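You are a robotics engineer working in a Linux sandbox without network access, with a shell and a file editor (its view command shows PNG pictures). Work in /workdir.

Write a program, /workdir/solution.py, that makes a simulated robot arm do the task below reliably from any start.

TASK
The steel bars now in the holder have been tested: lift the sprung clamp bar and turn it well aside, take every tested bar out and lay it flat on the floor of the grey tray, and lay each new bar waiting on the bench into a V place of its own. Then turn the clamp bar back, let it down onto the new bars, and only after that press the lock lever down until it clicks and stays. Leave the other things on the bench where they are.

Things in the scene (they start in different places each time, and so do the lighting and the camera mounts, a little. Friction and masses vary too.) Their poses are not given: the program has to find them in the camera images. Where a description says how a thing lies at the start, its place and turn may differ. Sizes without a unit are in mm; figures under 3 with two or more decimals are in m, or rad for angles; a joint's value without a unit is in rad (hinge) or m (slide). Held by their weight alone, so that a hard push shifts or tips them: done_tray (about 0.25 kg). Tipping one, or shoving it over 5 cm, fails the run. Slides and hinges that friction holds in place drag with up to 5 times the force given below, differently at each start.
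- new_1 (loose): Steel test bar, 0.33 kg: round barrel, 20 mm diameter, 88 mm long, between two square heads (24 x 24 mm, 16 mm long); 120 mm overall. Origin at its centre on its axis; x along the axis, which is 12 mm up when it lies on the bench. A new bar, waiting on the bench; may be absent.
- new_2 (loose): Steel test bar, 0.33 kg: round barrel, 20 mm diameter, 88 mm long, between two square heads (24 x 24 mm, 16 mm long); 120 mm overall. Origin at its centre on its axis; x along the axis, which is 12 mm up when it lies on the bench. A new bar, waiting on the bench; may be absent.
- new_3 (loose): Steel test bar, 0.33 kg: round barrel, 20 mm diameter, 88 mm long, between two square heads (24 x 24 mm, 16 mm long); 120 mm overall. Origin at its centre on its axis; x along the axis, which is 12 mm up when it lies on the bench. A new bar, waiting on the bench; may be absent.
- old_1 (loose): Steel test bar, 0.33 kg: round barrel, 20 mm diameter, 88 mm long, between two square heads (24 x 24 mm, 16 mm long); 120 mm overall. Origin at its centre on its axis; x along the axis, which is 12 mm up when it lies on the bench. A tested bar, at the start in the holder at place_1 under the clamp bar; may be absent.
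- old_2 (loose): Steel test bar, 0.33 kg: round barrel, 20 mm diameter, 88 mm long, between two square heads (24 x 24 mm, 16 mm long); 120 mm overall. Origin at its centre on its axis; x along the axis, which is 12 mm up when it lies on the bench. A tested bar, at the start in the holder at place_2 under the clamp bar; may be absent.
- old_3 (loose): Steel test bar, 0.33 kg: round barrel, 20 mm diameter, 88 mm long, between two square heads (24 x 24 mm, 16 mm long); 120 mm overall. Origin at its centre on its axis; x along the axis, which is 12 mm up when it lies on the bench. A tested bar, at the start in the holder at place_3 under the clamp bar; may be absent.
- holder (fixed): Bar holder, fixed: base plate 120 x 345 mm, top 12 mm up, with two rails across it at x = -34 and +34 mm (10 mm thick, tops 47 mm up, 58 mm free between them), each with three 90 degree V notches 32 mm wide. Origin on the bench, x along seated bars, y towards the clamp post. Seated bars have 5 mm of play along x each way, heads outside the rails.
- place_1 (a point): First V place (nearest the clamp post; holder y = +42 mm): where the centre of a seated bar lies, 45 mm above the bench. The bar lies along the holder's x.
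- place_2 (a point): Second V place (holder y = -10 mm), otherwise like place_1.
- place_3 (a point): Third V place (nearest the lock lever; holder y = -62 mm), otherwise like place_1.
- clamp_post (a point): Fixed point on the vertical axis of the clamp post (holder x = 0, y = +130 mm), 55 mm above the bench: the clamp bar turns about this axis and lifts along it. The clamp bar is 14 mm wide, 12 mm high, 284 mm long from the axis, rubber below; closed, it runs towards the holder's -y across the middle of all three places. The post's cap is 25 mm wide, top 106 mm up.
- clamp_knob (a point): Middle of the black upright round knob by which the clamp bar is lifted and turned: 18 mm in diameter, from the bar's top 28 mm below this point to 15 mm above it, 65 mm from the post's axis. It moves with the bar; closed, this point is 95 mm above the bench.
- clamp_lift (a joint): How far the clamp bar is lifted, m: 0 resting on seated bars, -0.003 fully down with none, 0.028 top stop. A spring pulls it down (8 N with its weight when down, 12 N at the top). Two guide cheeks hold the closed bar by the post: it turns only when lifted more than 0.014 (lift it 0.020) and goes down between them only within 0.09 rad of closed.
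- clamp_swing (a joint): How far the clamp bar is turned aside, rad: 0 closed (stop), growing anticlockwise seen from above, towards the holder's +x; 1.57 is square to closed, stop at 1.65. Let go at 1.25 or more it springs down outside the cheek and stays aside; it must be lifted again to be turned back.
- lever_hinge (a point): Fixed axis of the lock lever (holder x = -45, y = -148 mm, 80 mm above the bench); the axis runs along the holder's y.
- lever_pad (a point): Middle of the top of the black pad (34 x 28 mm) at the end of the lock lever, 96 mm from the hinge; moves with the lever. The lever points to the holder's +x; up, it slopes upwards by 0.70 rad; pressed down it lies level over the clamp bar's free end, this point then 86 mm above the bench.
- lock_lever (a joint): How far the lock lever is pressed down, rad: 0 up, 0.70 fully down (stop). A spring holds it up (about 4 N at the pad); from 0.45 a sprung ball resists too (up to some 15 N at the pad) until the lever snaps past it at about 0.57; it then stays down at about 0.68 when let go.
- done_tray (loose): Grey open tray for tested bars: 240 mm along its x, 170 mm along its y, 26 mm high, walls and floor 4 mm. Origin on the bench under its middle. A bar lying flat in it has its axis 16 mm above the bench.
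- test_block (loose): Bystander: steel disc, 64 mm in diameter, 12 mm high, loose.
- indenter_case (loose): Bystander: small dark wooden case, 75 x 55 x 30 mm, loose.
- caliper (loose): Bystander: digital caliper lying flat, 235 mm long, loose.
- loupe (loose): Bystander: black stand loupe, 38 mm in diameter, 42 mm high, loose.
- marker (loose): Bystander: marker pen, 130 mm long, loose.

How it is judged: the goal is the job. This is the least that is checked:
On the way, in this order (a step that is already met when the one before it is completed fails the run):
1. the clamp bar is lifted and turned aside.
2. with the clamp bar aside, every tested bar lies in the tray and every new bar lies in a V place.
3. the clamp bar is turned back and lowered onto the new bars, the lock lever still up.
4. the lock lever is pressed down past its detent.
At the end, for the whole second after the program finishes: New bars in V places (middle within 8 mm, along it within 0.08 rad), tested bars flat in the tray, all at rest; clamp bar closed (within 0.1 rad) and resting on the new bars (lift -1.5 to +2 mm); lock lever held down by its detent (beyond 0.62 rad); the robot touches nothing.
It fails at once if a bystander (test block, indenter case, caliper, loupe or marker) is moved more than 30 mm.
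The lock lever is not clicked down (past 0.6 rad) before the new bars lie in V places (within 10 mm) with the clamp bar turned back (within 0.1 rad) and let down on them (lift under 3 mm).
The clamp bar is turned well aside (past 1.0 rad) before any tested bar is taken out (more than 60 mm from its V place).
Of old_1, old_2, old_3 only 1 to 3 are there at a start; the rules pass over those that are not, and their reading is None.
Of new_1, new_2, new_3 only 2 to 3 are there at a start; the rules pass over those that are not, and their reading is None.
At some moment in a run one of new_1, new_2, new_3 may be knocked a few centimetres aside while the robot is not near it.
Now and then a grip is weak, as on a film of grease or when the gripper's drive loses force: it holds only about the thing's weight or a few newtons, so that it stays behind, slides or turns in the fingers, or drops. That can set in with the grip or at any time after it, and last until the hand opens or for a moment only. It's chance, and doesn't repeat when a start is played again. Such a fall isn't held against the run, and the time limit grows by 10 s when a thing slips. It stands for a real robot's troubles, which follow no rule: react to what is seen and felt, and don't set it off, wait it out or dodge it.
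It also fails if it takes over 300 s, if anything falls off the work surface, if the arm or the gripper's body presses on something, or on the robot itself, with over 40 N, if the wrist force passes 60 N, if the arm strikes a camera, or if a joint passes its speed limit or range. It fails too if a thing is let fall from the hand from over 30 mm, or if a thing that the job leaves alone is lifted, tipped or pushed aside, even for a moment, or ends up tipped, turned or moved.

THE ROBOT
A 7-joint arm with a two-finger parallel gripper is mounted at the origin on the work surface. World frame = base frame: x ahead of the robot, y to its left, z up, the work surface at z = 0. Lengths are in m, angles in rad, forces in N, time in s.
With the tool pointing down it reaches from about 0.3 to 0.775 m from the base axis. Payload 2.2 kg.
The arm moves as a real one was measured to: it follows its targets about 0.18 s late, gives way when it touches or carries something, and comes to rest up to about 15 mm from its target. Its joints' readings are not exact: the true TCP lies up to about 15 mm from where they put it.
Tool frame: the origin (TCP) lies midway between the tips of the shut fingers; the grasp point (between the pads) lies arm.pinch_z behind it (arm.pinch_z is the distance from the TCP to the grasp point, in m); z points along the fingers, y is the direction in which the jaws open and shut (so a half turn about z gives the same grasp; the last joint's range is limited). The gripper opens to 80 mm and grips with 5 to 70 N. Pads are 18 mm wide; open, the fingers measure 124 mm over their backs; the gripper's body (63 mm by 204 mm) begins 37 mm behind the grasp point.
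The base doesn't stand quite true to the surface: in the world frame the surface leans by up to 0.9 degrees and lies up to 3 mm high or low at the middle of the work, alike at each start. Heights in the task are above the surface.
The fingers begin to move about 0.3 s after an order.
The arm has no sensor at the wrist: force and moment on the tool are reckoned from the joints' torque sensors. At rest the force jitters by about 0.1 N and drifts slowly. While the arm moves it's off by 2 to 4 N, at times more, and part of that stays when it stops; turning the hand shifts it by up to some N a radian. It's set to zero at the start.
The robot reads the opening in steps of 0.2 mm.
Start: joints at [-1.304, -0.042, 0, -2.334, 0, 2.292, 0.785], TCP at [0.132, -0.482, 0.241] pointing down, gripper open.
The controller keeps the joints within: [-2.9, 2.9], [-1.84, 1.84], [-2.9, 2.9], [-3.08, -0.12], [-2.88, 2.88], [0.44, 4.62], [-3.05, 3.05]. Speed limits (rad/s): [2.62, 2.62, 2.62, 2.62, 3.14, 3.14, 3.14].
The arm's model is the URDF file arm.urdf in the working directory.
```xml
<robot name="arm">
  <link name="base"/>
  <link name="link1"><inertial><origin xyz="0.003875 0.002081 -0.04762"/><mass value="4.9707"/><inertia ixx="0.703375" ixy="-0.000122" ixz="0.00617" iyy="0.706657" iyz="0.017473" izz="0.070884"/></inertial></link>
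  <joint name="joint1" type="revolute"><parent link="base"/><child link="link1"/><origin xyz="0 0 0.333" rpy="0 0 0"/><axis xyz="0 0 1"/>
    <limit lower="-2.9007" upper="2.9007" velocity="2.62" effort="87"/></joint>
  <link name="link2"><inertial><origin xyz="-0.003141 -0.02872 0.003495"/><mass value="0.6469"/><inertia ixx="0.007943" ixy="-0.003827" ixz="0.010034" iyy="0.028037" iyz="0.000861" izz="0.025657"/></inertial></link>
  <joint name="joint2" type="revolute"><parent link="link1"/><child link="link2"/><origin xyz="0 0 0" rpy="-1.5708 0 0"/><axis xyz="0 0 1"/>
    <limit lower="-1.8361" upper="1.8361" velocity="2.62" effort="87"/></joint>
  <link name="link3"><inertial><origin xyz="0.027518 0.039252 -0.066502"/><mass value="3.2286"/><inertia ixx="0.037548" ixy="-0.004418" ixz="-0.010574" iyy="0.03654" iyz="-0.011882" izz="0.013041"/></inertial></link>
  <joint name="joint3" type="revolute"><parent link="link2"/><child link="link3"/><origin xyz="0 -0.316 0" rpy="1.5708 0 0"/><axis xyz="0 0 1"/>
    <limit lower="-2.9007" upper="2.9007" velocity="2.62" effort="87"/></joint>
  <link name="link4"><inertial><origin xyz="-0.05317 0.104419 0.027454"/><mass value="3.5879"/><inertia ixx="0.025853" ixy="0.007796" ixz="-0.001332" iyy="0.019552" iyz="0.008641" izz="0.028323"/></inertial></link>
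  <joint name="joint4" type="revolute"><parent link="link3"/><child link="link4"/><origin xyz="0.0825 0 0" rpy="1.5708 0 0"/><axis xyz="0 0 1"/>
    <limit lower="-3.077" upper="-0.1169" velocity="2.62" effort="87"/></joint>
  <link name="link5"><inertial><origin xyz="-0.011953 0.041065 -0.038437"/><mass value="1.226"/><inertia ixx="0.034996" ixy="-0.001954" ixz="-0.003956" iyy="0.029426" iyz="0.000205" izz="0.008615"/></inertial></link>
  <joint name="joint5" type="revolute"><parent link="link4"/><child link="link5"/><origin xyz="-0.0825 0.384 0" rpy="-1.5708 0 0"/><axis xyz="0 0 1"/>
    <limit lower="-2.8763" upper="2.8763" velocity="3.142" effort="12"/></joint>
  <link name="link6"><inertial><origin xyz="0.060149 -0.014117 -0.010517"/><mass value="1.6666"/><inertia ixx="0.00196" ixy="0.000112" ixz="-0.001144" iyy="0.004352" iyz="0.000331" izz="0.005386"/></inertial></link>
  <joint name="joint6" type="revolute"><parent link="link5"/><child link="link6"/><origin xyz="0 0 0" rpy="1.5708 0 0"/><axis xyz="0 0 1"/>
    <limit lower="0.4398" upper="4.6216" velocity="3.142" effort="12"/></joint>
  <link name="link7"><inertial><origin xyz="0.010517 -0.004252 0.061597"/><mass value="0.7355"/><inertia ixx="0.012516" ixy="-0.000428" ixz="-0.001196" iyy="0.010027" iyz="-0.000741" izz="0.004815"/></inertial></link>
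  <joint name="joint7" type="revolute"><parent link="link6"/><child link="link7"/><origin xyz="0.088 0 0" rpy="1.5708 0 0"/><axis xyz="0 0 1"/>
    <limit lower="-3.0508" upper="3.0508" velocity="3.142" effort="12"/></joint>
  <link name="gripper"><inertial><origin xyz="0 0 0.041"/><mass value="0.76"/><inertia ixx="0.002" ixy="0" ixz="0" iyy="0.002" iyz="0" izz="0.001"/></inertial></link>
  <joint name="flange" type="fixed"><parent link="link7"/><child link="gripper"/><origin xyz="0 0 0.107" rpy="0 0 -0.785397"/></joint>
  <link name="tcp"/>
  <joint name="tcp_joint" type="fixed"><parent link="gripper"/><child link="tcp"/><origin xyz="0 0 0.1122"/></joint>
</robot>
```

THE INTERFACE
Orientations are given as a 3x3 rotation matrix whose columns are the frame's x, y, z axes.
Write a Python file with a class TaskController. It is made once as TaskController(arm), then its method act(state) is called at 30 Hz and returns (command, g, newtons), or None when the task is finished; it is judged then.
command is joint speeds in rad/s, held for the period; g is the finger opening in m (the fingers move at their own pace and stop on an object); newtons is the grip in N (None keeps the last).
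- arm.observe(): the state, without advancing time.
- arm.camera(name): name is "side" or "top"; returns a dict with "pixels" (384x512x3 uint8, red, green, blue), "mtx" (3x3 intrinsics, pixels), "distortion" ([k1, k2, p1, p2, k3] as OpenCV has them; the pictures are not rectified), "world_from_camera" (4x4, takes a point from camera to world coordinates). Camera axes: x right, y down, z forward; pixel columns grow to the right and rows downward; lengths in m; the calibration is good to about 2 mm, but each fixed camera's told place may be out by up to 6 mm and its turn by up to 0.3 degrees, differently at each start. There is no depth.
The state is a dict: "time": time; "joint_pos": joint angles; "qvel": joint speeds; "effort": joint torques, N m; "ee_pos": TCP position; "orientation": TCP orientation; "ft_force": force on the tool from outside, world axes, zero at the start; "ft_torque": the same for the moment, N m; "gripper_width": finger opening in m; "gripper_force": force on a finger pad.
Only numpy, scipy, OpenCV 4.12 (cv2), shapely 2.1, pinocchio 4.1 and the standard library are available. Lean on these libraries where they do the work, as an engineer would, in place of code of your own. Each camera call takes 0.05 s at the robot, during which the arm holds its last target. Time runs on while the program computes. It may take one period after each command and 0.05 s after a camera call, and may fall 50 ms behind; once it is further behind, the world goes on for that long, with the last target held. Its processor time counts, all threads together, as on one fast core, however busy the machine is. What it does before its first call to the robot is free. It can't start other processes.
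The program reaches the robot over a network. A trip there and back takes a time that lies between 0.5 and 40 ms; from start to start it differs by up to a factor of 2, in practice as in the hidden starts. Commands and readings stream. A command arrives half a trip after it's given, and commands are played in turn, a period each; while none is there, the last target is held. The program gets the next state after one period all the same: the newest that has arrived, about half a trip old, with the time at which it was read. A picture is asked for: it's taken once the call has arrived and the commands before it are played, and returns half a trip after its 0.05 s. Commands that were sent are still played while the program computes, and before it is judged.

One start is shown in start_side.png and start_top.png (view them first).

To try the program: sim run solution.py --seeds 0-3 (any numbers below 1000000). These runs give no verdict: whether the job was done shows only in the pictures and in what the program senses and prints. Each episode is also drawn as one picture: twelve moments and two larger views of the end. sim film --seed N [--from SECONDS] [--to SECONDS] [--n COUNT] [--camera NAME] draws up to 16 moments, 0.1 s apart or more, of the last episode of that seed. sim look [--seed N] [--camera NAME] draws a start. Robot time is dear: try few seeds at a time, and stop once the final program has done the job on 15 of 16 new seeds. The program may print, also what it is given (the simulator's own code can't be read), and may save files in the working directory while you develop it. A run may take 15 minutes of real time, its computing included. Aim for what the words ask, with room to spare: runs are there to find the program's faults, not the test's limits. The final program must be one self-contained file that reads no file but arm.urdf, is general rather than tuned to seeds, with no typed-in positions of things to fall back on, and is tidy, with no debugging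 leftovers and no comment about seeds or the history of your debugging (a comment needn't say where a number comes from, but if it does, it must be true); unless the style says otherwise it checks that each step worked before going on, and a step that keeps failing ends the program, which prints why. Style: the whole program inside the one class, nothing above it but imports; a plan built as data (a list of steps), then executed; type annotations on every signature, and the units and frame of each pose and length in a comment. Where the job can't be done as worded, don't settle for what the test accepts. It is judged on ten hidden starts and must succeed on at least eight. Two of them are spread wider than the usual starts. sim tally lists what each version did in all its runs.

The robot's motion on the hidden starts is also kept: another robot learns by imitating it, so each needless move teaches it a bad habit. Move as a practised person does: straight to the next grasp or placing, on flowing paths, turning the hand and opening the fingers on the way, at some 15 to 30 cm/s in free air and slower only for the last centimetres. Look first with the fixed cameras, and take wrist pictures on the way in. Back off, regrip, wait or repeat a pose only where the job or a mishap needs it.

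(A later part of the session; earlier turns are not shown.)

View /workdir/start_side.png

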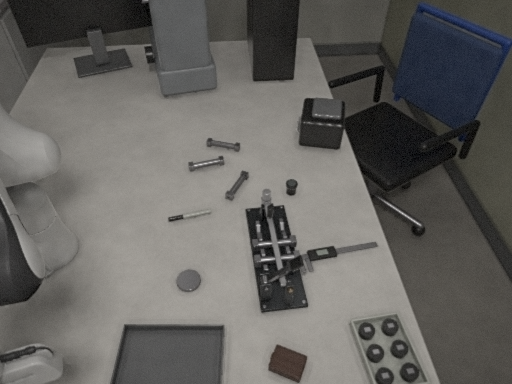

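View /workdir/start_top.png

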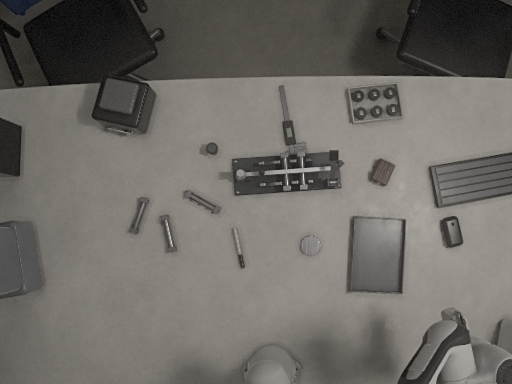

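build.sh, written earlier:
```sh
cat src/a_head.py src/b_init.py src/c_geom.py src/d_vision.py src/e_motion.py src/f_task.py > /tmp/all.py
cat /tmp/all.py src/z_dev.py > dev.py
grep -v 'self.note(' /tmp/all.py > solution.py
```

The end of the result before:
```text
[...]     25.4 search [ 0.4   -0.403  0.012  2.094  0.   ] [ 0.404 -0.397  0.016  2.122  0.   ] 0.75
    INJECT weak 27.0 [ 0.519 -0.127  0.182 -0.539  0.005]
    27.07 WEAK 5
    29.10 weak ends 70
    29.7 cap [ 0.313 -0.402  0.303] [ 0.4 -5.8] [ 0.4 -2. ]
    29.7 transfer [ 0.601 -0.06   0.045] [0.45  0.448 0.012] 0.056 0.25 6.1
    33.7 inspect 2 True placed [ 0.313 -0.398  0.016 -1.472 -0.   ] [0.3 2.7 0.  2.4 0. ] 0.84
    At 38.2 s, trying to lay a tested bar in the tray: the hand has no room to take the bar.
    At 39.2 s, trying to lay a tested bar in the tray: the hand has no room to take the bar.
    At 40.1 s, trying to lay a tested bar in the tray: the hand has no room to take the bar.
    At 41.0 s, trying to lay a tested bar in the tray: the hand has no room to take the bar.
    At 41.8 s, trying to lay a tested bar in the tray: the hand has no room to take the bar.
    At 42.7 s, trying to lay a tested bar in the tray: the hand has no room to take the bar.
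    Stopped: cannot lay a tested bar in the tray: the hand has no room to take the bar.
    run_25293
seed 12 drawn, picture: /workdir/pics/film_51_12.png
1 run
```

```bash
cd /workdir && cat src/a_head.py src/b_init.py src/c_geom.py
```

```bash
cd /workdir && cat src/f_task.py
```

```bash
cd /workdir && cat src/e_motion.py src/z_dev.py build.sh
```

```bash
cd /workdir && cat src/d_vision.py
```

View /workdir/pics/film_51_12.png

```text
from collections import Counter, deque
from collections.abc import Callable, Generator, Sequence
from dataclasses import dataclass
from functools import partial
from itertools import product
from typing import Any

import cv2
import numpy as np
import pinocchio as pin
from scipy.optimize import approx_fprime, least_squares, linear_sum_assignment


class TaskController:
    """Exchanges the tested bars in the holder for new ones and locks the clamp.

    Lengths are in m, angles in rad, forces in N, times in s. Unless a comment says otherwise,
    places are in the bench frame: the world frame as the top camera sees it, levelled so that
    the bench is z = 0.
    A pose is (x, y, z, yaw, pitch): a turn about z, then about the new y. A bar's pose is that
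    of its middle, x along it. The hand's pose is that of the grasp point, with x along the pads,
    y across the jaws and z up the hand.
    A mesh is an (n, 4, 4) array of quads: four corners (x, y, z, label), anticlockwise from
    outside. Quads with the same label have the same colour in a picture.
    """

    Motion = Generator[None, None, Any]  # yields once per control period

    class Mishap(Exception):
        """A step did not have the effect it should have."""

    @dataclass(eq=False)
    class Bar:
        pose: np.ndarray  # bench frame
        tested: bool
        shadow: np.ndarray  # shift (x, y) of its shadow per unit of height
        state: str  # "seen" at this pose, "placed" there but not yet seen, "held" or "lost"

    @dataclass
    class View:
        name: str
        image: np.ndarray  # rectified: brightness and two amplified colour differences
        matrix: np.ndarray  # 3x4, bench frame to pixels
        eye: np.ndarray  # the camera's place, bench frame
        hidden: np.ndarray  # pixels that the arm may cover
        joints: np.ndarray  # rad, when the picture was taken
        hand: np.ndarray  # the hand's pose then

    @dataclass
    class Transfer:
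        source: np.ndarray  # the bar's pose before and after, turned to suit the hand's yaw
        target: np.ndarray
        along: float  # as in GRIPS
        lean: float
        play: float  # m by which the fingers open wider than the bar
        cost: float

    @dataclass
    class Step:
        name: str
        run: Callable[[], Generator[None, None, Any]]

    # Calibration of this robot, from pictures of its hand and from touching the bench.
    JOINT_OFFSET = np.array([-1.8, 6.3, 5.7, -5.9, 21.9, -16.5, 5.0]) * 1e-3  # true minus read, rad
    BENCH_TILT = np.array([-0.0007, -0.0134, 0.0])  # rotation vector, world frame, rad
    BENCH_HEIGHT = -0.0067  # under the base axis, world frame, m
    CAP_CENTRE = np.array([0.0881, 0.0724, 0.0005])  # dark disc on the wrist, link6 frame, m
    CAP_SLOPE, CAP_RADIUS = 0.182, 0.0341  # rad about link6's z; m
    CAMERA_DOUBT = np.repeat([0.0033, 0.0027], 3)  # spread of a told camera pose: m, rad

    # The arm's servo, fitted to recorded motion (per joint, or along and about world axes).
    PERIOD, LAG = 1 / 30, 0.117  # s
    JOINT_STIFFNESS = np.array([40.0, 31.0, 47.0, 27.0, 40.0, 25.0, 6.0])  # N m/rad
    JOINT_DAMPING = np.array([4.7, 6.3, 5.1, 6.2, 3.8, 2.1, 0.4])  # N m s/rad
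    TOOL_STIFFNESS = np.repeat([375.0, 17.0], 3)  # N/m, N m/rad
    TOOL_DAMPING = np.repeat([30.0, 2.3], 3)  # N s/m, N m s/rad
    FRICTION = np.array([0.75, 1.07, 0.8, 1.1, 0.9, 0.6, 0.46])  # N m
    SAG = np.array([0.31, 0.81, 0.21, -0.61, 0.1, 0.0, -0.15])  # uncompensated torque, N m

    # The holder, in its own frame (m).
    PLACE_Y, SEAT_Z = (0.042, -0.010, -0.062), 0.045
    POST = np.array([0.0, 0.130, 0.0])
    HINGE = np.array([-0.045, -0.148, 0.080])
    KNOB_RADIUS, KNOB_Z = 0.065, 0.092  # where the knob is held: from the post, above the bench
    LEVER_SLOPE = 0.70  # rad, when up
    ASIDE = 1.50  # rad of swing

    # Ways to hold a bar: (m along it from its middle, pitch of the hand against it in rad).
    # Over the outer places the hand's long body would meet the post or the raised lever, so
    # there a bar has to be held by a head.
    GRIPS = ((0.0, 0.0), (0.055, 0.0), (-0.055, 0.0), (0.056, 0.25), (-0.056, -0.25))
    AWKWARD_GRIPS = ((0.058, 0.15), (-0.058, -0.15), (0.025, 0.0), (-0.025, 0.0),
                     (0.0, 0.45), (0.0, -0.45), (0.056, 0.5), (-0.056, -0.5))
    HOVER = 0.035  # m, length of the straight, slow part of each approach and retreat
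    FAST, SLOW, CREEP = 0.27, 0.09, 0.04  # m/s
    GRIP_FORCE = 70.0  # N
    MAX_TRIES = 9  # of one kind of step
    BAR_WEIGHT, CLAMP_PULL = 3.2, 11.0  # N
    BAR_BOX = np.array([(-0.060, -0.012, -0.012), (0.060, 0.012, 0.012)])  # m, its own frame

    # The arm's outline, as balls swept between points: (joint, point in its frame in m, radius).
    ARM_OUTLINE = (
        ((1, (0, 0, -0.30), 0.11), (1, (0, 0, 0), 0.11)),
        ((2, (0, 0, -0.07), 0.08), (2, (0, 0, 0.07), 0.08)),
        ((2, (0, 0, 0), 0.09), (3, (0.02, 0, -0.05), 0.08), (4, (0, 0, 0), 0.085)),
        ((4, (0, 0, -0.055), 0.07), (4, (0, 0, 0.055), 0.07)),
        ((4, (0, 0, 0), 0.085), (5, (0, 0, -0.25), 0.07), (5, (0, 0.08, -0.11), 0.045),
         (5, (0, 0.07, 0), 0.06), (6, (0, 0, 0), 0.06), (7, (0, 0, -0.02), 0.06),
         (7, (0, 0, 0.07), 0.05)),
    )

    def __init__(self, arm: Any) -> None:
        cv2.setNumThreads(1)
        self.arm = arm
        self.model = pin.buildModelFromUrdf("arm.urdf")
        self.data = self.model.createData()
        self.tcp, self.flange = (self.model.getFrameId(name) for name in ("tcp", "gripper"))
        self.bench_from_world = pin.SE3(pin.exp3(self.BENCH_TILT),
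                                        np.array([0, 0, self.BENCH_HEIGHT])).inverse().homogeneous
        self.hand_from_tcp = np.diag([1.0, -1.0, -1.0, 1.0])
        self.hand_from_tcp[2, 3] = -arm.pinch_z
        self.build_shapes()

        # What is known of the scene.
        self.holder, self.holder_yaw = np.eye(4), 0.0  # bench frame
        self.tray, self.tray_pose = np.eye(4), np.zeros(5)  # bench frame
        self.swing, self.lever = 0.0, self.LEVER_SLOPE  # rad: clamp bar, lever above level
        self.clamp_known = True
        self.bars: list[TaskController.Bar] = []
        self.parking: list[np.ndarray] = []  # free poses for a bar on the bench
        self.ground = self.clutter = np.empty((0, 3))  # points, bench frame
        self.tall: tuple[Any, np.ndarray] = (None, self.ground)  # the holder's top, as last sampled
        self.light = np.zeros(2)  # shift (x, y) of shadows per unit of height

        # What is known of the cameras.
        self.alignment = {"top": np.eye(4), "side": np.eye(4)}  # corrections, bench frame
        self.stills: dict[str, np.ndarray] = {}  # brightness of what never moves, per camera
        self.top_eye = np.array([0.0, 0.0, 1.0])  # m; matters only once the wrist was seen
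        self.camera_error = np.zeros(6)  # top camera, true minus told: m, rad
        self.sightings: list[np.ndarray] = []
        self.shift = np.zeros(3)  # m, where the top camera sees the hand minus where it is

        # The arm.
        self.goal = np.zeros(5)  # hand pose that the smoothed path is heading for
        self.forces: deque[np.ndarray] = deque(maxlen=8)  # N, world axes
        state = arm.observe()
        self.read(state)
        self.goal = self.hand.copy()
        self.recent = deque([self.goal] * 13, maxlen=13)  # the last goals, to be smoothed
        self.reference = self.joints.copy()  # rad, true joint angles on the smoothed path
        self.speeds = np.zeros(7)  # rad/s, on that path
        self.history = deque([(state["time"], self.reference)], maxlen=12)
        self.target = self.joints.copy()  # rad, what the servo was last told
        self.trim, self.push = np.zeros(7), np.zeros(7)  # N m, against offsets and friction
        self.load, self.felt_load = 0.0, 0.0  # N pulling the hand down: expected, and smoothed
        self.yielding = False  # in contact: sideways errors are not fought
        self.opening = 0.08  # m, ordered
        self.squeeze = self.GRIP_FORCE  # N, ordered
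        self.held_width = 0.0  # m, of what is in the fingers
        self.loosened = False  # the grip's force has sagged since the bar was last seen in it
        self.tries: Counter[str] = Counter()
        self.job = self.run()

    def act(self, state: dict[str, Any]) -> tuple[np.ndarray, float, float] | None:
        """Advances the job by one control period."""
        self.read(state)
        try:
            next(self.job)
        except StopIteration:
            return None
        return self.servo(), self.opening, self.squeeze

    # ---------------------------------------------------------------- shapes

    @staticmethod
    def frame(pose: Sequence[float]) -> np.ndarray:
        """The 4x4 transform of a pose."""
        return pin.SE3(pin.rpy.rpyToMatrix(0.0, float(pose[4]), float(pose[3])),
                       np.array(pose[:3], float)).homogeneous

    @staticmethod
    def apply(transform: np.ndarray, points: np.ndarray | Sequence[float]) -> np.ndarray:
        """Points or a mesh, moved by a 4x4 transform."""
        moved = np.array(points, float)
        moved[..., :3] = moved[..., :3] @ transform[:3, :3].T + transform[:3, 3]
        return moved

    @staticmethod
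    def prism(outline: np.ndarray, low: float, high: float, label: int) -> np.ndarray:
        """An upright prism over a convex outline (m, anticlockwise): its sides, then its ends."""
        n = len(outline)
        corners = np.vstack([np.c_[outline, np.full(n, z)] for z in (low, high)])
        ends = [(0, i, i + 1, i + 2) for i in range(1, n - 2, 2)]
        faces = [(i, (i + 1) % n, (i + 1) % n + n, i + n) for i in range(n)]
        faces += [end[::-1] for end in ends] + [np.add(end, n) for end in ends]
        labels = label + np.minimum(np.arange(len(faces)), n)
        return np.dstack([corners[np.array(faces)], np.tile(labels[:, None], 4)])

    def box(self, x: Sequence[float], y: Sequence[float], z: Sequence[float],
            label: int = 1) -> np.ndarray:
        """A box between the given bounds (m); takes five labels."""
        outline = np.array([(x[0], y[0]), (x[1], y[0]), (x[1], y[1]), (x[0], y[1])])
        return self.prism(outline, z[0], z[1], label)

    def rod(self, x: float, y: float, radius: float, z: Sequence[float], label: int,
            sides: int = 8) -> np.ndarray:
        """An upright cylinder (m); takes sides + 1 labels."""
        angles = (np.arange(sides) + 0.5) * 2 * np.pi / sides
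        outline = (x, y) + 1.03 * radius * np.c_[np.cos(angles), np.sin(angles)]
        return self.prism(outline, z[0], z[1], label)

    def build_shapes(self) -> None:
        """Meshes of the parts, each in its own frame (m), lower parts first."""
        lying = self.frame((0, 0, 0, 0, np.pi / 2))
        barrel = self.apply(lying, self.rod(0, 0, 0.010, (-0.044, 0.044), 200, 12)[:12])
        heads = [self.box((x, x + 0.016), (-0.012, 0.012), (-0.012, 0.012), 212)
                 for x in (-0.060, 0.044)]
        self.bar_shape = np.vstack([barrel, *heads])
        self.bar_cloud = self.cloud(self.bar_shape)

        parts = [self.box((-0.060, 0.060), (-0.190, 0.155), (0, 0.012), 1)]
        parts += [self.rod(x, y, 0.005, (0.012, 0.015), 6, 6)
                  for x, y in product((-0.050, 0.050), (-0.180, 0.145))]
        for x in (-0.039, 0.029):
            parts.append(self.box((x, x + 0.010), (-0.094, 0.074), (0.012, 0.031), 1))
            for y in self.PLACE_Y:
                left, right = x, x + 0.010
                parts.append(np.array([
                    [(left, y + a, za, label), (right, y + a, za, label),
                     (right, y + b, zb, label), (left, y + b, zb, label)]
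                    for a, za, b, zb, label in ((0, 0.031, 0.016, 0.047, 13),
                                                (-0.016, 0.047, 0, 0.031, 14))]))
            for land in ((0.058, 0.074), (0.006, 0.026), (-0.046, -0.026), (-0.094, -0.078)):
                parts.append(self.box((x, x + 0.010), land, (0.031, 0.047), 15)[[1, 3, 5]])
        self.base_shape = np.vstack(parts)

        self.post_shape = np.vstack([
            self.rod(0, 0.130, 0.019, (0.012, 0.072), 20),
            self.rod(0, 0.130, 0.0125, (0.072, 0.106), 29),
            self.box((-0.016, 0.016), (0.096, 0.112), (0.012, 0.066), 38)])
        self.bracket_shape = np.vstack([
            self.box((-0.056, -0.034), (-0.166, -0.130), (0.012, 0.088), 43),
            self.box((-0.051, -0.039), (-0.159, -0.137), (0.086, 0.089), 48),
            self.rod(0.010, -0.174, 0.008, (0.012, 0.095), 53)])
        self.clamp_shape = np.vstack([
            self.box((-0.007, 0.007), (-0.284, -0.015), (0.055, 0.067), 62),
            self.rod(0, -self.KNOB_RADIUS, 0.009, (0.067, 0.110), 67)])
        self.lever_shape = np.vstack([
            self.box((0.008, 0.100), (-0.008, 0.008), (-0.004, 0.004), 76),
            self.box((0.079, 0.113), (-0.014, 0.014), (-0.002, 0.006), 81)])

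        self.tray_shape = np.vstack([
            self.box((-0.120, 0.120), (-0.085, 0.085), (0, 0.004), 90)[-1:],
            *[self.box((x, x + 0.004), (-0.085, 0.085), (0, 0.026), 95) for x in (-0.120, 0.116)],
            *[self.box((-0.120, 0.120), (y, y + 0.004), (0, 0.026), 95) for y in (-0.085, 0.081)]])

    def clamp_mesh(self, swing: float) -> np.ndarray:
        """The clamp bar with its knob, holder frame."""
        return self.apply(self.frame((*self.POST[:2], self.clamp_lift(swing), swing, 0)), self.clamp_shape)

    @staticmethod
    def clamp_lift(swing: float) -> float:
        """Where the clamp bar rests (m): on the bars, on a guide cheek, or beside it."""
        return 0.0 if swing < 0.09 else 0.014 if swing < 1.15 else -0.003

    def lever_mesh(self, slope: float) -> np.ndarray:
        """The lock lever with its pad, holder frame."""
        return self.apply(self.frame((*self.HINGE, 0, -slope)), self.lever_shape)

    def holder_top(self, swing: float | None, slope: float | None) -> np.ndarray:
        """The parts above the rails, holder frame; a moving part given as None is left out."""
        return np.vstack([self.post_shape, *([] if swing is None else [self.clamp_mesh(swing)]),
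                          self.bracket_shape, *([] if slope is None else [self.lever_mesh(slope)])])

    def bar_mesh(self, pose: np.ndarray, eye: np.ndarray | None = None) -> np.ndarray:
        """A bar at a pose; given a camera's place, its parts are ordered from far to near."""
        mesh = self.apply(self.frame(pose), self.bar_shape)
        if eye is None:
            return mesh
        far, near = mesh[12:18], mesh[18:]
        if np.linalg.norm(far[..., :3] - eye) < np.linalg.norm(near[..., :3] - eye):
            far, near = near, far
        return np.vstack([far, mesh[:12], near])

    def ground_mesh(self) -> np.ndarray:
        """What a bar can lie on besides the bench: the tray and the holder's base."""
        return np.vstack([self.apply(self.tray, self.tray_shape),
                          self.apply(self.holder, self.base_shape)])

    @staticmethod
    def cloud(mesh: np.ndarray, spacing: float = 0.007) -> np.ndarray:
        """Points on a mesh, at most `spacing` (m) apart, leaving out what faces down."""
        points = []
        for a, b, c, d in mesh[..., :3]:
            if (b[0] - a[0]) * (d[1] - a[1]) - (b[1] - a[1]) * (d[0] - a[0]) < -1e-9:
                continue
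            u, v = (np.linspace(0, 1, int(np.linalg.norm(p - a) / spacing) + 2) for p in (b, d))
            near, far = a + u[:, None] * (b - a), d + u[:, None] * (c - d)
            points.append((near + v[:, None, None] * (far - near)).reshape(-1, 3))
        return np.vstack(points)

    @staticmethod
    def hand_boxes(opening: float) -> np.ndarray:
        """The hand as boxes (low corner, high corner), hand frame, m."""
        w = opening / 2
        fingers = [[(-0.0095, side * w + min(side * back, 0), low), (0.0095, side * w + max(side * back, 0), high)]
                   for side in (-1, 1)
                   for back, low, high in ((0.012, -0.009, 0.009), (0.017, 0.009, 0.018), (0.023, 0.018, 0.037))]
        return np.array([*fingers,
                         [(-0.023, -0.104, 0.037), (0.023, 0.104, 0.103)],
                         [(-0.044, -0.044, 0.095), (0.044, 0.044, 0.300)],
                         [(-0.034, -0.100, 0.120), (0.034, 0.0, 0.170)]])

    def obstacles(self, without: Bar | None = None) -> np.ndarray:
        """Points on the holder, the tray and the bars that lie about."""
        if self.tall[0] != (self.swing, self.lever):
            mesh = self.apply(self.holder, self.holder_top(self.swing, self.lever))
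            self.tall = (self.swing, self.lever), self.cloud(mesh)
        return np.vstack([self.ground[self.ground[:, 2] > 0.011][::2], self.tall[1],
                          *[self.apply(self.frame(bar.pose), self.bar_cloud) for bar in self.bars
                            if bar is not without and bar.state != "held"]])

    def clearance(self, pose: np.ndarray, boxes: np.ndarray, points: np.ndarray) -> float:
        """Least distance (m, at most 0.03) from boxes in a pose's frame to the points."""
        frame = self.frame(pose)
        local = (points - frame[:3, 3]) @ frame[:3, :3]
        local = local[((local > boxes.min((0, 1)) - 0.03) & (local < boxes.max((0, 1)) + 0.03)).all(1)]
        outside = np.maximum(boxes[:, :1] - local, local - boxes[:, 1:])
        distances = np.sqrt((outside.clip(0) ** 2).sum(2)) + outside.max(2).clip(None, 0)
        return float(distances.min(initial=0.03))
```

```text

    # ---------------------------------------------------------------- bars

    def place_of(self, bar: Bar) -> int | None:
        """The V place in which a bar is seated, if any."""
        x, y, z = self.apply(np.linalg.inv(self.holder), bar.pose[:3])
        place = int(np.argmin(np.abs(np.subtract(self.PLACE_Y, y))))
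        seated = (abs(x) < 0.007 and abs(y - self.PLACE_Y[place]) < 0.005 and z < self.SEAT_Z + 0.004
                  and abs(np.sin(bar.pose[3] - self.holder_yaw)) < 0.07 and abs(bar.pose[4]) < 0.07)
        return place if seated else None

    def is_done(self, bar: Bar) -> bool:
        """Whether a bar lies where the job wants it."""
        if bar.state == "lost":
            return False
        if not bar.tested:
            return self.place_of(bar) is not None
        ends = self.apply(self.frame(bar.pose), [(-0.055, 0, 0), (0.055, 0, 0)])
        return all(self.within(self.tray, end, 0.116, 0.081) and end[2] < 0.023 for end in ends)

    def hand_on(self, pose: np.ndarray, along: float, lean: float, rise: float = 0.002) -> np.ndarray:
        """The hand's pose on a bar: `along` it and `rise` above its axis (m), pitched by `lean`."""
        return np.array([*self.apply(self.frame(pose), (along, 0, rise)), pose[3], pose[4] + lean])

    @staticmethod
    def half_turns(pose: np.ndarray) -> list[np.ndarray]:
        """A pose and its twins, half turns apart, as far as the last joint can take the hand."""
        twins = [np.array([*pose[:3], pose[3] + k * np.pi, pose[4] * (-1) ** k]) for k in range(-3, 4)]
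        return [twin for twin in twins if abs(np.arctan2(pose[1], pose[0]) + np.pi / 4 - twin[3]) < 2.7]

    @staticmethod
    def thickness(along: float) -> float:
        """Of a bar (m), `along` (m) from its middle."""
        return 0.024 if abs(along) > 0.04 else 0.020

    def transfers(self, bar: Bar, targets: Sequence[np.ndarray],
                  grips: Sequence[tuple[float, float]] = GRIPS) -> list[Transfer | None]:
        """For each target pose the best way to move a bar there, or None if the hand has no room."""
        solid = self.obstacles(without=bar)

        def options(pose: np.ndarray, along: float, lean: float, play: float) -> list[tuple[np.ndarray, float]]:
            boxes = self.hand_boxes(self.thickness(along) + play)
            near = solid[np.abs(solid[:, :2] - pose[:2]).max(1) < 0.19]
            rated = []
            for twin in self.half_turns(pose):
                hand = self.hand_on(twin, along, lean)
                room = min(self.clearance(self.raised(hand, height), boxes, near) for height in (0, self.HOVER))
                wrist = np.hypot(*self.apply(self.frame(hand), (0, 0, 0.2))[:2])
                if room > -0.002 and 0.25 < wrist < 0.792:
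                    spare = self.clearance(hand, boxes, self.clutter)
                    lacks = np.clip([0.009 - room, 0.012 - spare, wrist - 0.75], 0, None)
                    rated.append((twin, float(lacks @ (400, 300, 150))))
            return rated

        play = 0.022 if bar.pose[2] < 0.014 and grips is self.GRIPS else 0.014
        best: list[TaskController.Transfer | None] = [None] * len(targets)
        for along, lean in grips:
            sources = options(bar.pose, along, lean, play)
            for i, pose in enumerate(targets if sources else ()):
                for (source, first), (target, second) in product(sources, options(pose, along, lean, 0.012)):
                    cost = (first + second + 1.5 * (along != 0) + 2 * abs(lean)
                            + 0.6 * abs(source[3] - self.goal[3]) + 0.8 * abs(target[3] - source[3]))
                    if best[i] is None or cost < best[i].cost:
                        best[i] = self.Transfer(source, target, along, lean, play, cost)
        return best

    def free_poses(self, bar: Bar, poses: Sequence[np.ndarray], room: float) -> list[np.ndarray]:
        """Those poses at which a bar would lie `room` (m) clear of the other bars."""
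        others = np.vstack([np.empty((0, 3)), *[self.apply(self.frame(other.pose), self.bar_cloud)
                                                for other in self.bars if other is not bar]])
        return [pose for pose in poses if self.clearance(pose, self.BAR_BOX[None], others) > room]

    def tray_poses(self, bar: Bar) -> list[np.ndarray]:
        """Free poses across the tray, which leave room for the fingers on both sides."""
        lanes = [np.array([*self.apply(self.tray, (x, 0, 0.016)), self.tray_pose[3] + np.pi / 2, 0])
                 for x in (0.0, -0.062, 0.062, -0.031, 0.031, -0.078, 0.078)]
        return (self.free_poses(bar, lanes, 0.029) or self.free_poses(bar, lanes, 0.012))[:2]

    def pick(self, bar: Bar, transfer: Transfer) -> Motion:
        """Grips a bar. Returns the grip (along, lean, rise), or None if the bar has moved."""
        pose = self.hand_on(transfer.source, transfer.along, transfer.lean)
        thickness = self.thickness(transfer.along)
        yield from self.travel(pose, thickness + transfer.play)
        if bar.pose[2] < 0.014:
            self.inspect([self.look("side")], [bar])
            if bar.state == "lost":
                return None
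        bar.state = "held"
        yield from self.approach(pose)
        self.check_scene()
        yield from self.confirm_grip(thickness)
        along, _, rise = self.apply(np.linalg.inv(self.frame(transfer.source)), self.hand[:3])
        self.note('grip', ((self.hand-pose)*1e3).round(1), round(self.width*1e3,1), self.pad_force)
        self.load = self.BAR_WEIGHT
        return np.array([along, self.hand[4] - transfer.source[4], rise])

    def held_pose(self, hand: np.ndarray, grip: np.ndarray) -> np.ndarray:
        """The pose of a bar in the hand; the inverse of hand_on()."""
        along, lean, rise = grip
        return self.hand_on(hand - (0, 0, 0, 0, lean), -along, 0.0, -rise)

    def seen_turn(self, views: Sequence[View], grip: np.ndarray) -> float:
        """By how much (rad of lean) the held bar is seen to have turned between the fingers."""
        turns = np.array([0.0, 0.15, 0.3, 0.45, 0.6, 0.8, 1.0, 1.2, 1.4, 1.6])
        turns = turns * np.sign(grip[0]) if abs(grip[0]) > 0.01 else np.r_[turns[:6], -turns[1:6]]
        meshes = [self.bar_mesh(self.held_pose(views[0].hand, grip + (0, turn, 0)), views[0].eye) for turn in turns]
        badness = self.likeliest(views, meshes, self.holder_top(self.swing, self.lever))
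        self.loosened = False
        self.note('turn', len(views), grip.round(3), (badness-badness[0]).round())
        return float(turns[np.argmin(badness - 60 * (turns == 0))])

    def measure_grip(self, grip: np.ndarray) -> Motion:
        """Stops, and sees how the bar now lies in the fingers."""
        def misfit(trial: np.ndarray) -> np.ndarray:
            return compare(self.bar_mesh(self.held_pose(self.hand, trial), views[0].eye))

        yield from self.settle(35.0)
        views = self.look("side"), self.look("top")
        grip = grip + (0, self.seen_turn(views, grip), 0)
        for blur in (1.3, 0.7):
            compare = self.scene_comparer(views, [self.bar_mesh(self.held_pose(self.hand, grip))],
                                          self.holder_top(self.swing, self.lever), blur)
            grip = self.fit(misfit, grip, np.array([0.001, 0.02, 0.001]))
        self.note('measured', grip.round(3))
        return grip

    def lower(self, pose: np.ndarray, arc: Sequence[np.ndarray] = ()) -> Motion:
        """Lowers a bar until it rests, with the hand at `pose`; returns how far (m) it stays above.

        A bar that hangs askew is first stood on its low end and led down along `arc`.
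        """
        calm = np.mean(self.forces, axis=0)[2]

        def touched() -> bool:
            return self.force()[2] > calm + 9

        if len(arc):
            yield from self.glide(arc[:1], 1.5 * self.CREEP, until=touched)
            self.yielding, self.squeeze = True, 15.0
            yield from self.glide(arc[1:], self.SLOW, 28.0)
        stopped = yield from self.glide([self.raised(pose, 0.008)], self.SLOW, until=touched)
        stopped = stopped or (yield from self.glide([self.raised(pose, 0.001)], self.CREEP, until=touched))
        self.yielding, self.load = True, 0.0
        stopped = stopped or (yield from self.glide([self.raised(pose, -0.003)], self.CREEP, until=touched))
        if not stopped or self.hand[2] > pose[2] + 0.003:
            self.goal[2] = max(self.goal[2], self.hand[2] - 0.015)
            yield from self.settle(30.0)
        if self.hand[2] > pose[2] + 0.004:
            self.squeeze = 15.0  # so that a bar that touches with one end can swing level
            self.goal[2] = self.hand[2] - 0.012
            for _ in range(2):
                yield from self.settle(30.0)
        self.note('lower', stopped, ((self.hand-pose)*1e3).round(1), (self.force()).round(1), round(calm,1))
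        return self.hand[2] - pose[2]

    def leave_overhang(self, cargo: np.ndarray) -> Motion:
        """Draws a held bar (a box, hand frame) out from under the clamp bar or the lever, if it is."""
        def is_open(pose: np.ndarray) -> bool:
            return all(self.clearance(self.raised(pose, height), cargo[None], overhangs) > 0.002
                       for height in (0.02, 0.04, 0.06))

        points = self.obstacles()
        overhangs = points[points[:, 2] > self.goal[2] + 0.02]
        if is_open(self.goal):
            return
        boxes = np.vstack([self.hand_boxes(self.width), [cargo]])
        start = self.raised(self.goal, 0.016)
        for distance, way in product((0.03, 0.06, 0.09, 0.12), np.arange(12) * np.pi / 6):
            path = np.linspace(start, start + distance * np.array([np.cos(way), np.sin(way), 0, 0, 0]), 5)
            if is_open(path[-1]) and all(self.clearance(pose, boxes, points) > 0.002 for pose in path[1:]):
                self.note('overhang', distance, way)
                yield from self.glide(path, self.SLOW)
                return

    def carry(self, bar: Bar, target: np.ndarray, grip: np.ndarray) -> Motion:
        """Takes the held bar to a pose and lowers it there. Returns the pose it was given.

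        A bar that has shifted in the fingers is levelled by pitching the hand. If there is no
        room for that in its V place, it is laid on the bench to be gripped afresh.
        """
        def upset() -> bool:
            return (self.loosened or abs(grip[0]) > 0.01) and self.seen_turn([self.look("side")], grip) != 0

        for _ in range(4):
            along, lean, rise = grip
            droop = lean - np.clip(lean, -0.55, 0.55)
            pose = self.hand_on(target, along, lean - droop, rise)
            room = self.clearance(pose, self.hand_boxes(self.width), self.obstacles())
            if target[2] > 0.03 and (droop or room < -0.002):
                spots = [twin for spot in self.free_poses(bar, self.parking, 0.02) for twin in self.half_turns(spot)]
                target = spots[np.argmin([np.linalg.norm((spot - pose)[:4] * (1, 1, 0, 0.1)) for spot in spots])]
                pose = self.hand_on(target, along, lean - droop, rise)
            low_end = np.array([-0.060 * np.sign(droop), 0, -0.012])
            arc = [np.r_[self.apply(self.frame(target), low_end + self.apply(
                self.frame((0, 0, 0, 0, -angle)), (along, 0, rise) - low_end)), pose[3:]]
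                for angle in np.linspace(droop, 0, 10)[:-1]] if droop else []
            corners = self.apply(self.frame(self.held_pose(np.zeros(5), grip)), list(product(*self.BAR_BOX.T)))
            cargo = np.array([corners.min(0), corners.max(0)])
            self.load, self.squeeze = self.BAR_WEIGHT, self.GRIP_FORCE
            try:
                yield from self.leave_overhang(cargo)
                if not (yield from self.travel(arc[0] if arc else pose, cargo=cargo, upset=upset)):
                    gap = yield from self.lower(pose, arc)
                    if gap < (0.004 if target[2] > 0.03 else 0.008):
                        return target
                    self.goal = self.raised(self.hand, 0.02)
            except self.Mishap:
                if not self.held_width:
                    raise
                self.goal = self.raised(self.hand, 0.02)
            grip = yield from self.measure_grip(grip + (0, -droop * (self.squeeze < self.GRIP_FORCE), 0))
        yield from self.glide([self.raised(self.goal, -self.goal[2])], self.CREEP, 12.0)
        raise self.Mishap("the bar does not go down into its place")

    def move_bar(self, bar: Bar, place: int | None) -> Motion:
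        """Takes a bar to a V place, or to the tray if `place` is None.

        If no grip suits both ends of the way, the bar is laid on the bench first.
        """
        targets = self.tray_poses(bar) if place is None else self.free_poses(bar, [self.seat(place)], 0.005)
        spots = [spot for spot in self.free_poses(bar, self.parking, 0.025)
                 if np.linalg.norm((spot - bar.pose)[:2]) > 0.03]
        for poses, grips in ((targets, self.GRIPS), (targets, self.AWKWARD_GRIPS),
                             (spots, self.GRIPS + self.AWKWARD_GRIPS)):
            ways = [way for way in self.transfers(bar, poses, grips) if way]
            if ways:
                break
        else:
            raise self.Mishap("the hand has no room to take the bar")
        transfer = ways[np.argmin([way.cost for way in ways])]
        self.note('transfer', transfer.source.round(3), transfer.target.round(3), transfer.along, transfer.lean, round(transfer.cost,1))
        grip = yield from self.pick(bar, transfer)
        if grip is not None:
            target = yield from self.carry(bar, transfer.target, grip)
            yield from self.release(self.width + 0.012)
            self.check_scene()
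            bar.pose, bar.state = target, "placed"

    def check_scene(self) -> None:
        """Looks at the wrist and at the bars that still matter, while the fingers move."""
        top = self.look("top")
        self.register_hand(top, 0.0007)
        bars = [bar for bar in self.bars if bar.state == "placed"
                or (bar.state == "seen" and not bar.tested and not self.is_done(bar))]
        if bars:
            self.inspect([top, self.look("side")], bars)

    # ---------------------------------------------------------------- clamp and lever

    def knob_pose(self, swing: float, lift: float, yaw: float) -> np.ndarray:
        """The hand on the knob (swing in rad, lift in m); `yaw` is the hand's at swing 0."""
        local = self.POST + (self.KNOB_RADIUS * np.sin(swing), -self.KNOB_RADIUS * np.cos(swing),
                             self.KNOB_Z + lift)
        return np.array([*self.apply(self.holder, local), yaw + swing, 0])

    def hand_swing(self) -> float:
        """The clamp bar's swing (rad), going by the hand on its knob."""
        x, y, _ = self.apply(np.linalg.inv(self.holder), self.hand[:3]) - self.POST
        return float(np.arctan2(x, -y))

    def turn_clamp(self, swing: float) -> Motion:
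        """Lifts the clamp bar by its knob, turns it to `swing` (rad) and lets it down."""
        start = self.swing
        middle = (start + swing) / 2
        yaws = [twin[3] - middle for twin in self.half_turns(self.knob_pose(middle, 0, self.holder_yaw + np.pi / 2))
                if abs(twin[3] - middle - self.holder_yaw) < 2]
        yaw = yaws[np.argmin(np.abs(np.add(yaws, start) - self.goal[3]))]
        grip = self.knob_pose(start, self.clamp_lift(start), yaw)
        yield from self.travel(grip, 0.046)
        if not self.sightings:
            yield from self.glide([self.raised(grip, 0.018)], 0.6 * self.SLOW)
            self.register_hand(self.look("top"), 0.002)
        self.clamp_known = False
        yield from self.approach(grip)
        self.check_scene()
        if swing or all(self.is_done(bar) for bar in self.bars):
            yield from self.confirm_grip(0.018)
            self.note('knob', ((self.hand-grip)*1e3).round(1), self.width, self.force().round(1))
            yield from self.swing_knob(swing, yaw, (self.hand - grip) * (0.5, 0.5, 1, 0, 0))
        self.clamp_known = True
        yield from self.release(0.036)

    def swing_knob(self, swing: float, yaw: float, offset: np.ndarray) -> Motion:
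        """Leads the gripped knob up, round to `swing` (rad) and down.

        `yaw` is as for knob_pose(); `offset` is the hand's pose less the planned one.
        """
        def on_knob(angle: float, lift: float) -> np.ndarray:
            return self.knob_pose(angle, lift, yaw) + offset

        def lifted() -> bool:
            return self.hand[2] > on_knob(0, 0.013)[2]

        def turned() -> bool:
            return abs(self.hand_swing() - swing) < 0.15

        self.load = self.CLAMP_PULL
        yield from self.glide([on_knob(self.swing, 0.022)], 0.8 * self.SLOW)
        if not (yield from self.settle(until=lifted)):
            raise self.Mishap("the clamp bar does not come up")
        angles = np.linspace(self.swing, swing or -0.02, 16)[1:]
        yield from self.glide([on_knob(angle, 0.022) for angle in angles], 0.22, 18.0)
        if not (yield from self.settle(18.0, turned)):
            raise self.Mishap("the clamp bar does not turn")
        rest = on_knob(swing, self.clamp_lift(swing))
        self.note('turned', round(self.hand_swing(),3), ((self.hand-rest)*1e3).round(1), self.force().round(1))
        yield from self.glide([self.raised(rest, 0.008)], 0.7 * self.SLOW)
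        self.load = 0.6 * self.CLAMP_PULL
        yield from self.glide([rest], self.CREEP)
        self.load = 0.0
        yield from self.settle()
        self.swing = self.hand_swing()
        self.note('down', round(self.hand_swing(),3), ((self.hand-rest)*1e3).round(1), self.force().round(1))
        if not (self.swing > 1.3 if swing else self.swing < 0.08 and self.hand[2] < rest[2] + 0.003):
            raise self.Mishap("the clamp bar did not come down in its place")

    def look_at_clamp(self) -> Motion:
        """Sees how far the clamp bar is turned, and checks the bars that should lie under it."""
        yield from self.settle()
        views = self.look("top"), self.look("side")
        for angles in (np.arange(0, 1.68, 0.06), np.array([-0.04, -0.02, 0, 0.02, 0.04])):
            angles = (angles + self.swing * (len(angles) == 5)).clip(0, 1.65)
            meshes = [self.apply(self.holder, self.clamp_mesh(angle)) for angle in angles]
            self.swing = float(angles[self.likeliest(views, meshes, self.holder_top(None, self.lever)).argmin()])
        self.clamp_known = True
        self.note('clamp seen', self.swing)
        if self.swing < 0.08:
            self.inspect(views, [bar for bar in self.bars if not bar.tested and self.is_done(bar)])

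    def press_lever(self) -> Motion:
        """Presses the lock lever down with shut fingertips, then rises and looks at it."""
        def on_pad(slope: float) -> np.ndarray:
            pad = self.apply(self.frame((*self.HINGE, 0, -slope)), (0.094, 0, 0.006))
            tips = pad + (0, 0, self.arm.pinch_z + 0.008 * np.tan(max(slope, 0)))
            return np.array([*self.apply(self.holder, tips), yaw, 0])

        def down() -> bool:
            return self.hand[2] < on_pad(0.06)[2]

        yaw = self.holder_yaw + np.pi / 2
        yaw += np.pi * np.clip(np.round((self.goal[3] - yaw) / np.pi), -1, 0)
        yield from self.travel(self.raised(on_pad(self.LEVER_SLOPE), -0.02), 0.001)
        yield from self.glide([on_pad(self.LEVER_SLOPE)], self.SLOW)
        self.yielding, self.load = True, -4.0
        yield from self.glide([on_pad(slope) for slope in np.linspace(self.LEVER_SLOPE, 0.25, 6)], self.SLOW)
        yield from self.glide([on_pad(0.12), on_pad(0.0), self.raised(on_pad(0.0), -0.035)], self.CREEP, 30.0, down)
        self.note('pressed', ((self.hand-on_pad(0))*1e3).round(1), self.force().round(1))
        self.halt()
        self.load = 0.0
        yield from self.glide([self.raised(on_pad(0.0), 0.085)], 1.8 * self.SLOW, 40.0)
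        yield from self.settle()
        slopes = 0.02, self.LEVER_SLOPE
        meshes = [self.apply(self.holder, self.lever_mesh(slope)) for slope in slopes]
        badness = self.likeliest([self.look("side")], meshes, self.holder_top(self.swing, None))
        self.note('lever', badness.round())
        self.lever = slopes[badness.argmin()]
        if self.lever > 0.1:
            raise self.Mishap("the lock lever did not stay down")

    # ---------------------------------------------------------------- the job

    def survey(self, spot: np.ndarray, attempt: int) -> Motion:
        """Moves the arm out of the way of a spot (bench frame) and takes stock of the scene."""
        bearing = np.arctan2(spot[1], spot[0])
        side = -np.sign(bearing) if abs(bearing) > 0.35 else (-1) ** attempt
        bearing = bearing + side * (1.0 + 0.15 * attempt)
        yaw = np.clip(self.goal[3], bearing - 1.8, bearing + 3.3)
        yield from self.travel(np.array([0.36 * np.cos(bearing), 0.36 * np.sin(bearing), 0.16, yaw, 0]), 0.04)
        yield from self.settle()
        views = self.look("top"), self.look("side")
        self.set_tray(self.fit_flat(views[0], self.tray_shape, self.tray_pose, (1.0,)))
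        self.inspect(views, [bar for bar in self.bars if bar.state != "lost"])
        for bar in self.bars:
            if bar.state == "lost" and not self.search(views, bar, 0.15) and not self.search(views, bar, 0.4):
                raise self.Mishap("a bar is not to be found")

    def plan(self) -> list[Step]:
        """The steps that remain, given what is known of the scene."""
        steps = [self.Step("find a bar again", partial(self.survey, bar.pose, self.tries["find a bar again"]))
                 for bar in self.bars if bar.state == "lost"]
        if not self.clamp_known:
            steps.insert(0, self.Step("find the clamp bar again", self.look_at_clamp))
        waiting = [bar for bar in self.bars if not self.is_done(bar)]
        if waiting and self.swing < 1.25:
            steps.append(self.Step("turn the clamp bar aside", partial(self.turn_clamp, self.ASIDE)))
        steps += [self.Step("lay a tested bar in the tray", partial(self.move_bar, bar, None))
                  for bar in waiting if bar.tested]
        steps += [self.Step("seat a new bar", self.seat_next) for bar in waiting if not bar.tested]
        if waiting or self.swing > 0.08:
            steps.append(self.Step("close the clamp bar", partial(self.turn_clamp, 0.0)))
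        if self.lever > 0.1:
            steps.append(self.Step("press the lock lever", self.press_lever))
        return steps

    def seat_next(self) -> Motion:
        """Shares the free V places out among the waiting new bars, and seats one of them."""
        new = [bar for bar in self.bars if not bar.tested]
        waiting = [bar for bar in new if not self.is_done(bar)]
        places = [place for place in range(3) if place not in [self.place_of(bar) for bar in new]]
        costs = np.array([[way.cost if way else 100.0
                           for way in self.transfers(bar, [self.seat(place) for place in places])]
                          for bar in waiting])
        rows, columns = linear_sum_assignment(costs)
        in_the_way = np.array([self.within(self.holder, waiting[row].pose, 0.1, 0.2) for row in rows])
        first = np.argmin(costs[rows, columns] - 1000 * in_the_way)
        yield from self.move_bar(waiting[rows[first]], places[columns[first]])

    def recover(self) -> Motion:
        """After a mishap: lets go, rises a little, and notes what has to be looked for."""
        self.load = 0.0
        if self.held_width and not self.clamp_known:
            self.goal = self.raised(self.hand, -0.02)
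            for _ in range(20):
                yield
        empty = self.width < 0.012
        if not empty:
            yield from self.release(min(self.width + 0.012, 0.08) if self.opening == 0 else self.opening)
            yield from self.fingers_done()
        self.held_width, self.opening, self.yielding = 0.0, self.opening if not empty else 0.036, False
        spot = self.hand.copy()
        bars = [bar for bar in self.bars if bar.state == "held"]
        low = min([bar.pose[2] for bar in bars], default=self.KNOB_Z) + 0.055
        self.goal = self.raised(self.goal, max(0.0, low - self.goal[2]) if empty else self.HOVER)
        for _ in range(18):
            yield
        for bar in bars:
            if np.linalg.norm((spot - bar.pose)[:2]) < 0.07:
                bar.state = "lost"
                seen, rating = self.fit_bar([self.look("top"), self.look("side")], bar)
                self.note('stayed', rating, ((seen.pose-bar.pose)*1e3).round(1))
                if rating > 0.5 and np.linalg.norm((seen.pose - bar.pose) * (1, 1, 1, 0.06, 0)) < 0.003:
                    bar.state = "seen"
            else:
                bar.pose, bar.state = np.array([*spot[:2], 0.012, spot[3], 0]), "lost"

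    def run(self) -> Motion:
        """Executes the plan step by step, planning anew from what each step has brought about."""
        try:
            self.find_scene()
        except self.Mishap as mishap:
            print(f"Stopped before moving: {mishap}.")
            return
        trouble = "it has no effect"
        while steps := self.plan():
            step = steps[0]
            if self.tries[step.name] == self.MAX_TRIES:
                print(f"Stopped: cannot {step.name}: {trouble}.")
                return
            self.tries[step.name] += 1
            self.note('STEP', step.name)
            try:
                yield from step.run()
            except self.Mishap as mishap:
                trouble = str(mishap)
                print(f"At {self.time:.1f} s, trying to {step.name}: {trouble}.")
                yield from self.recover()
        print("Done: the new bars are clamped and locked, the tested ones lie in the tray.")
```

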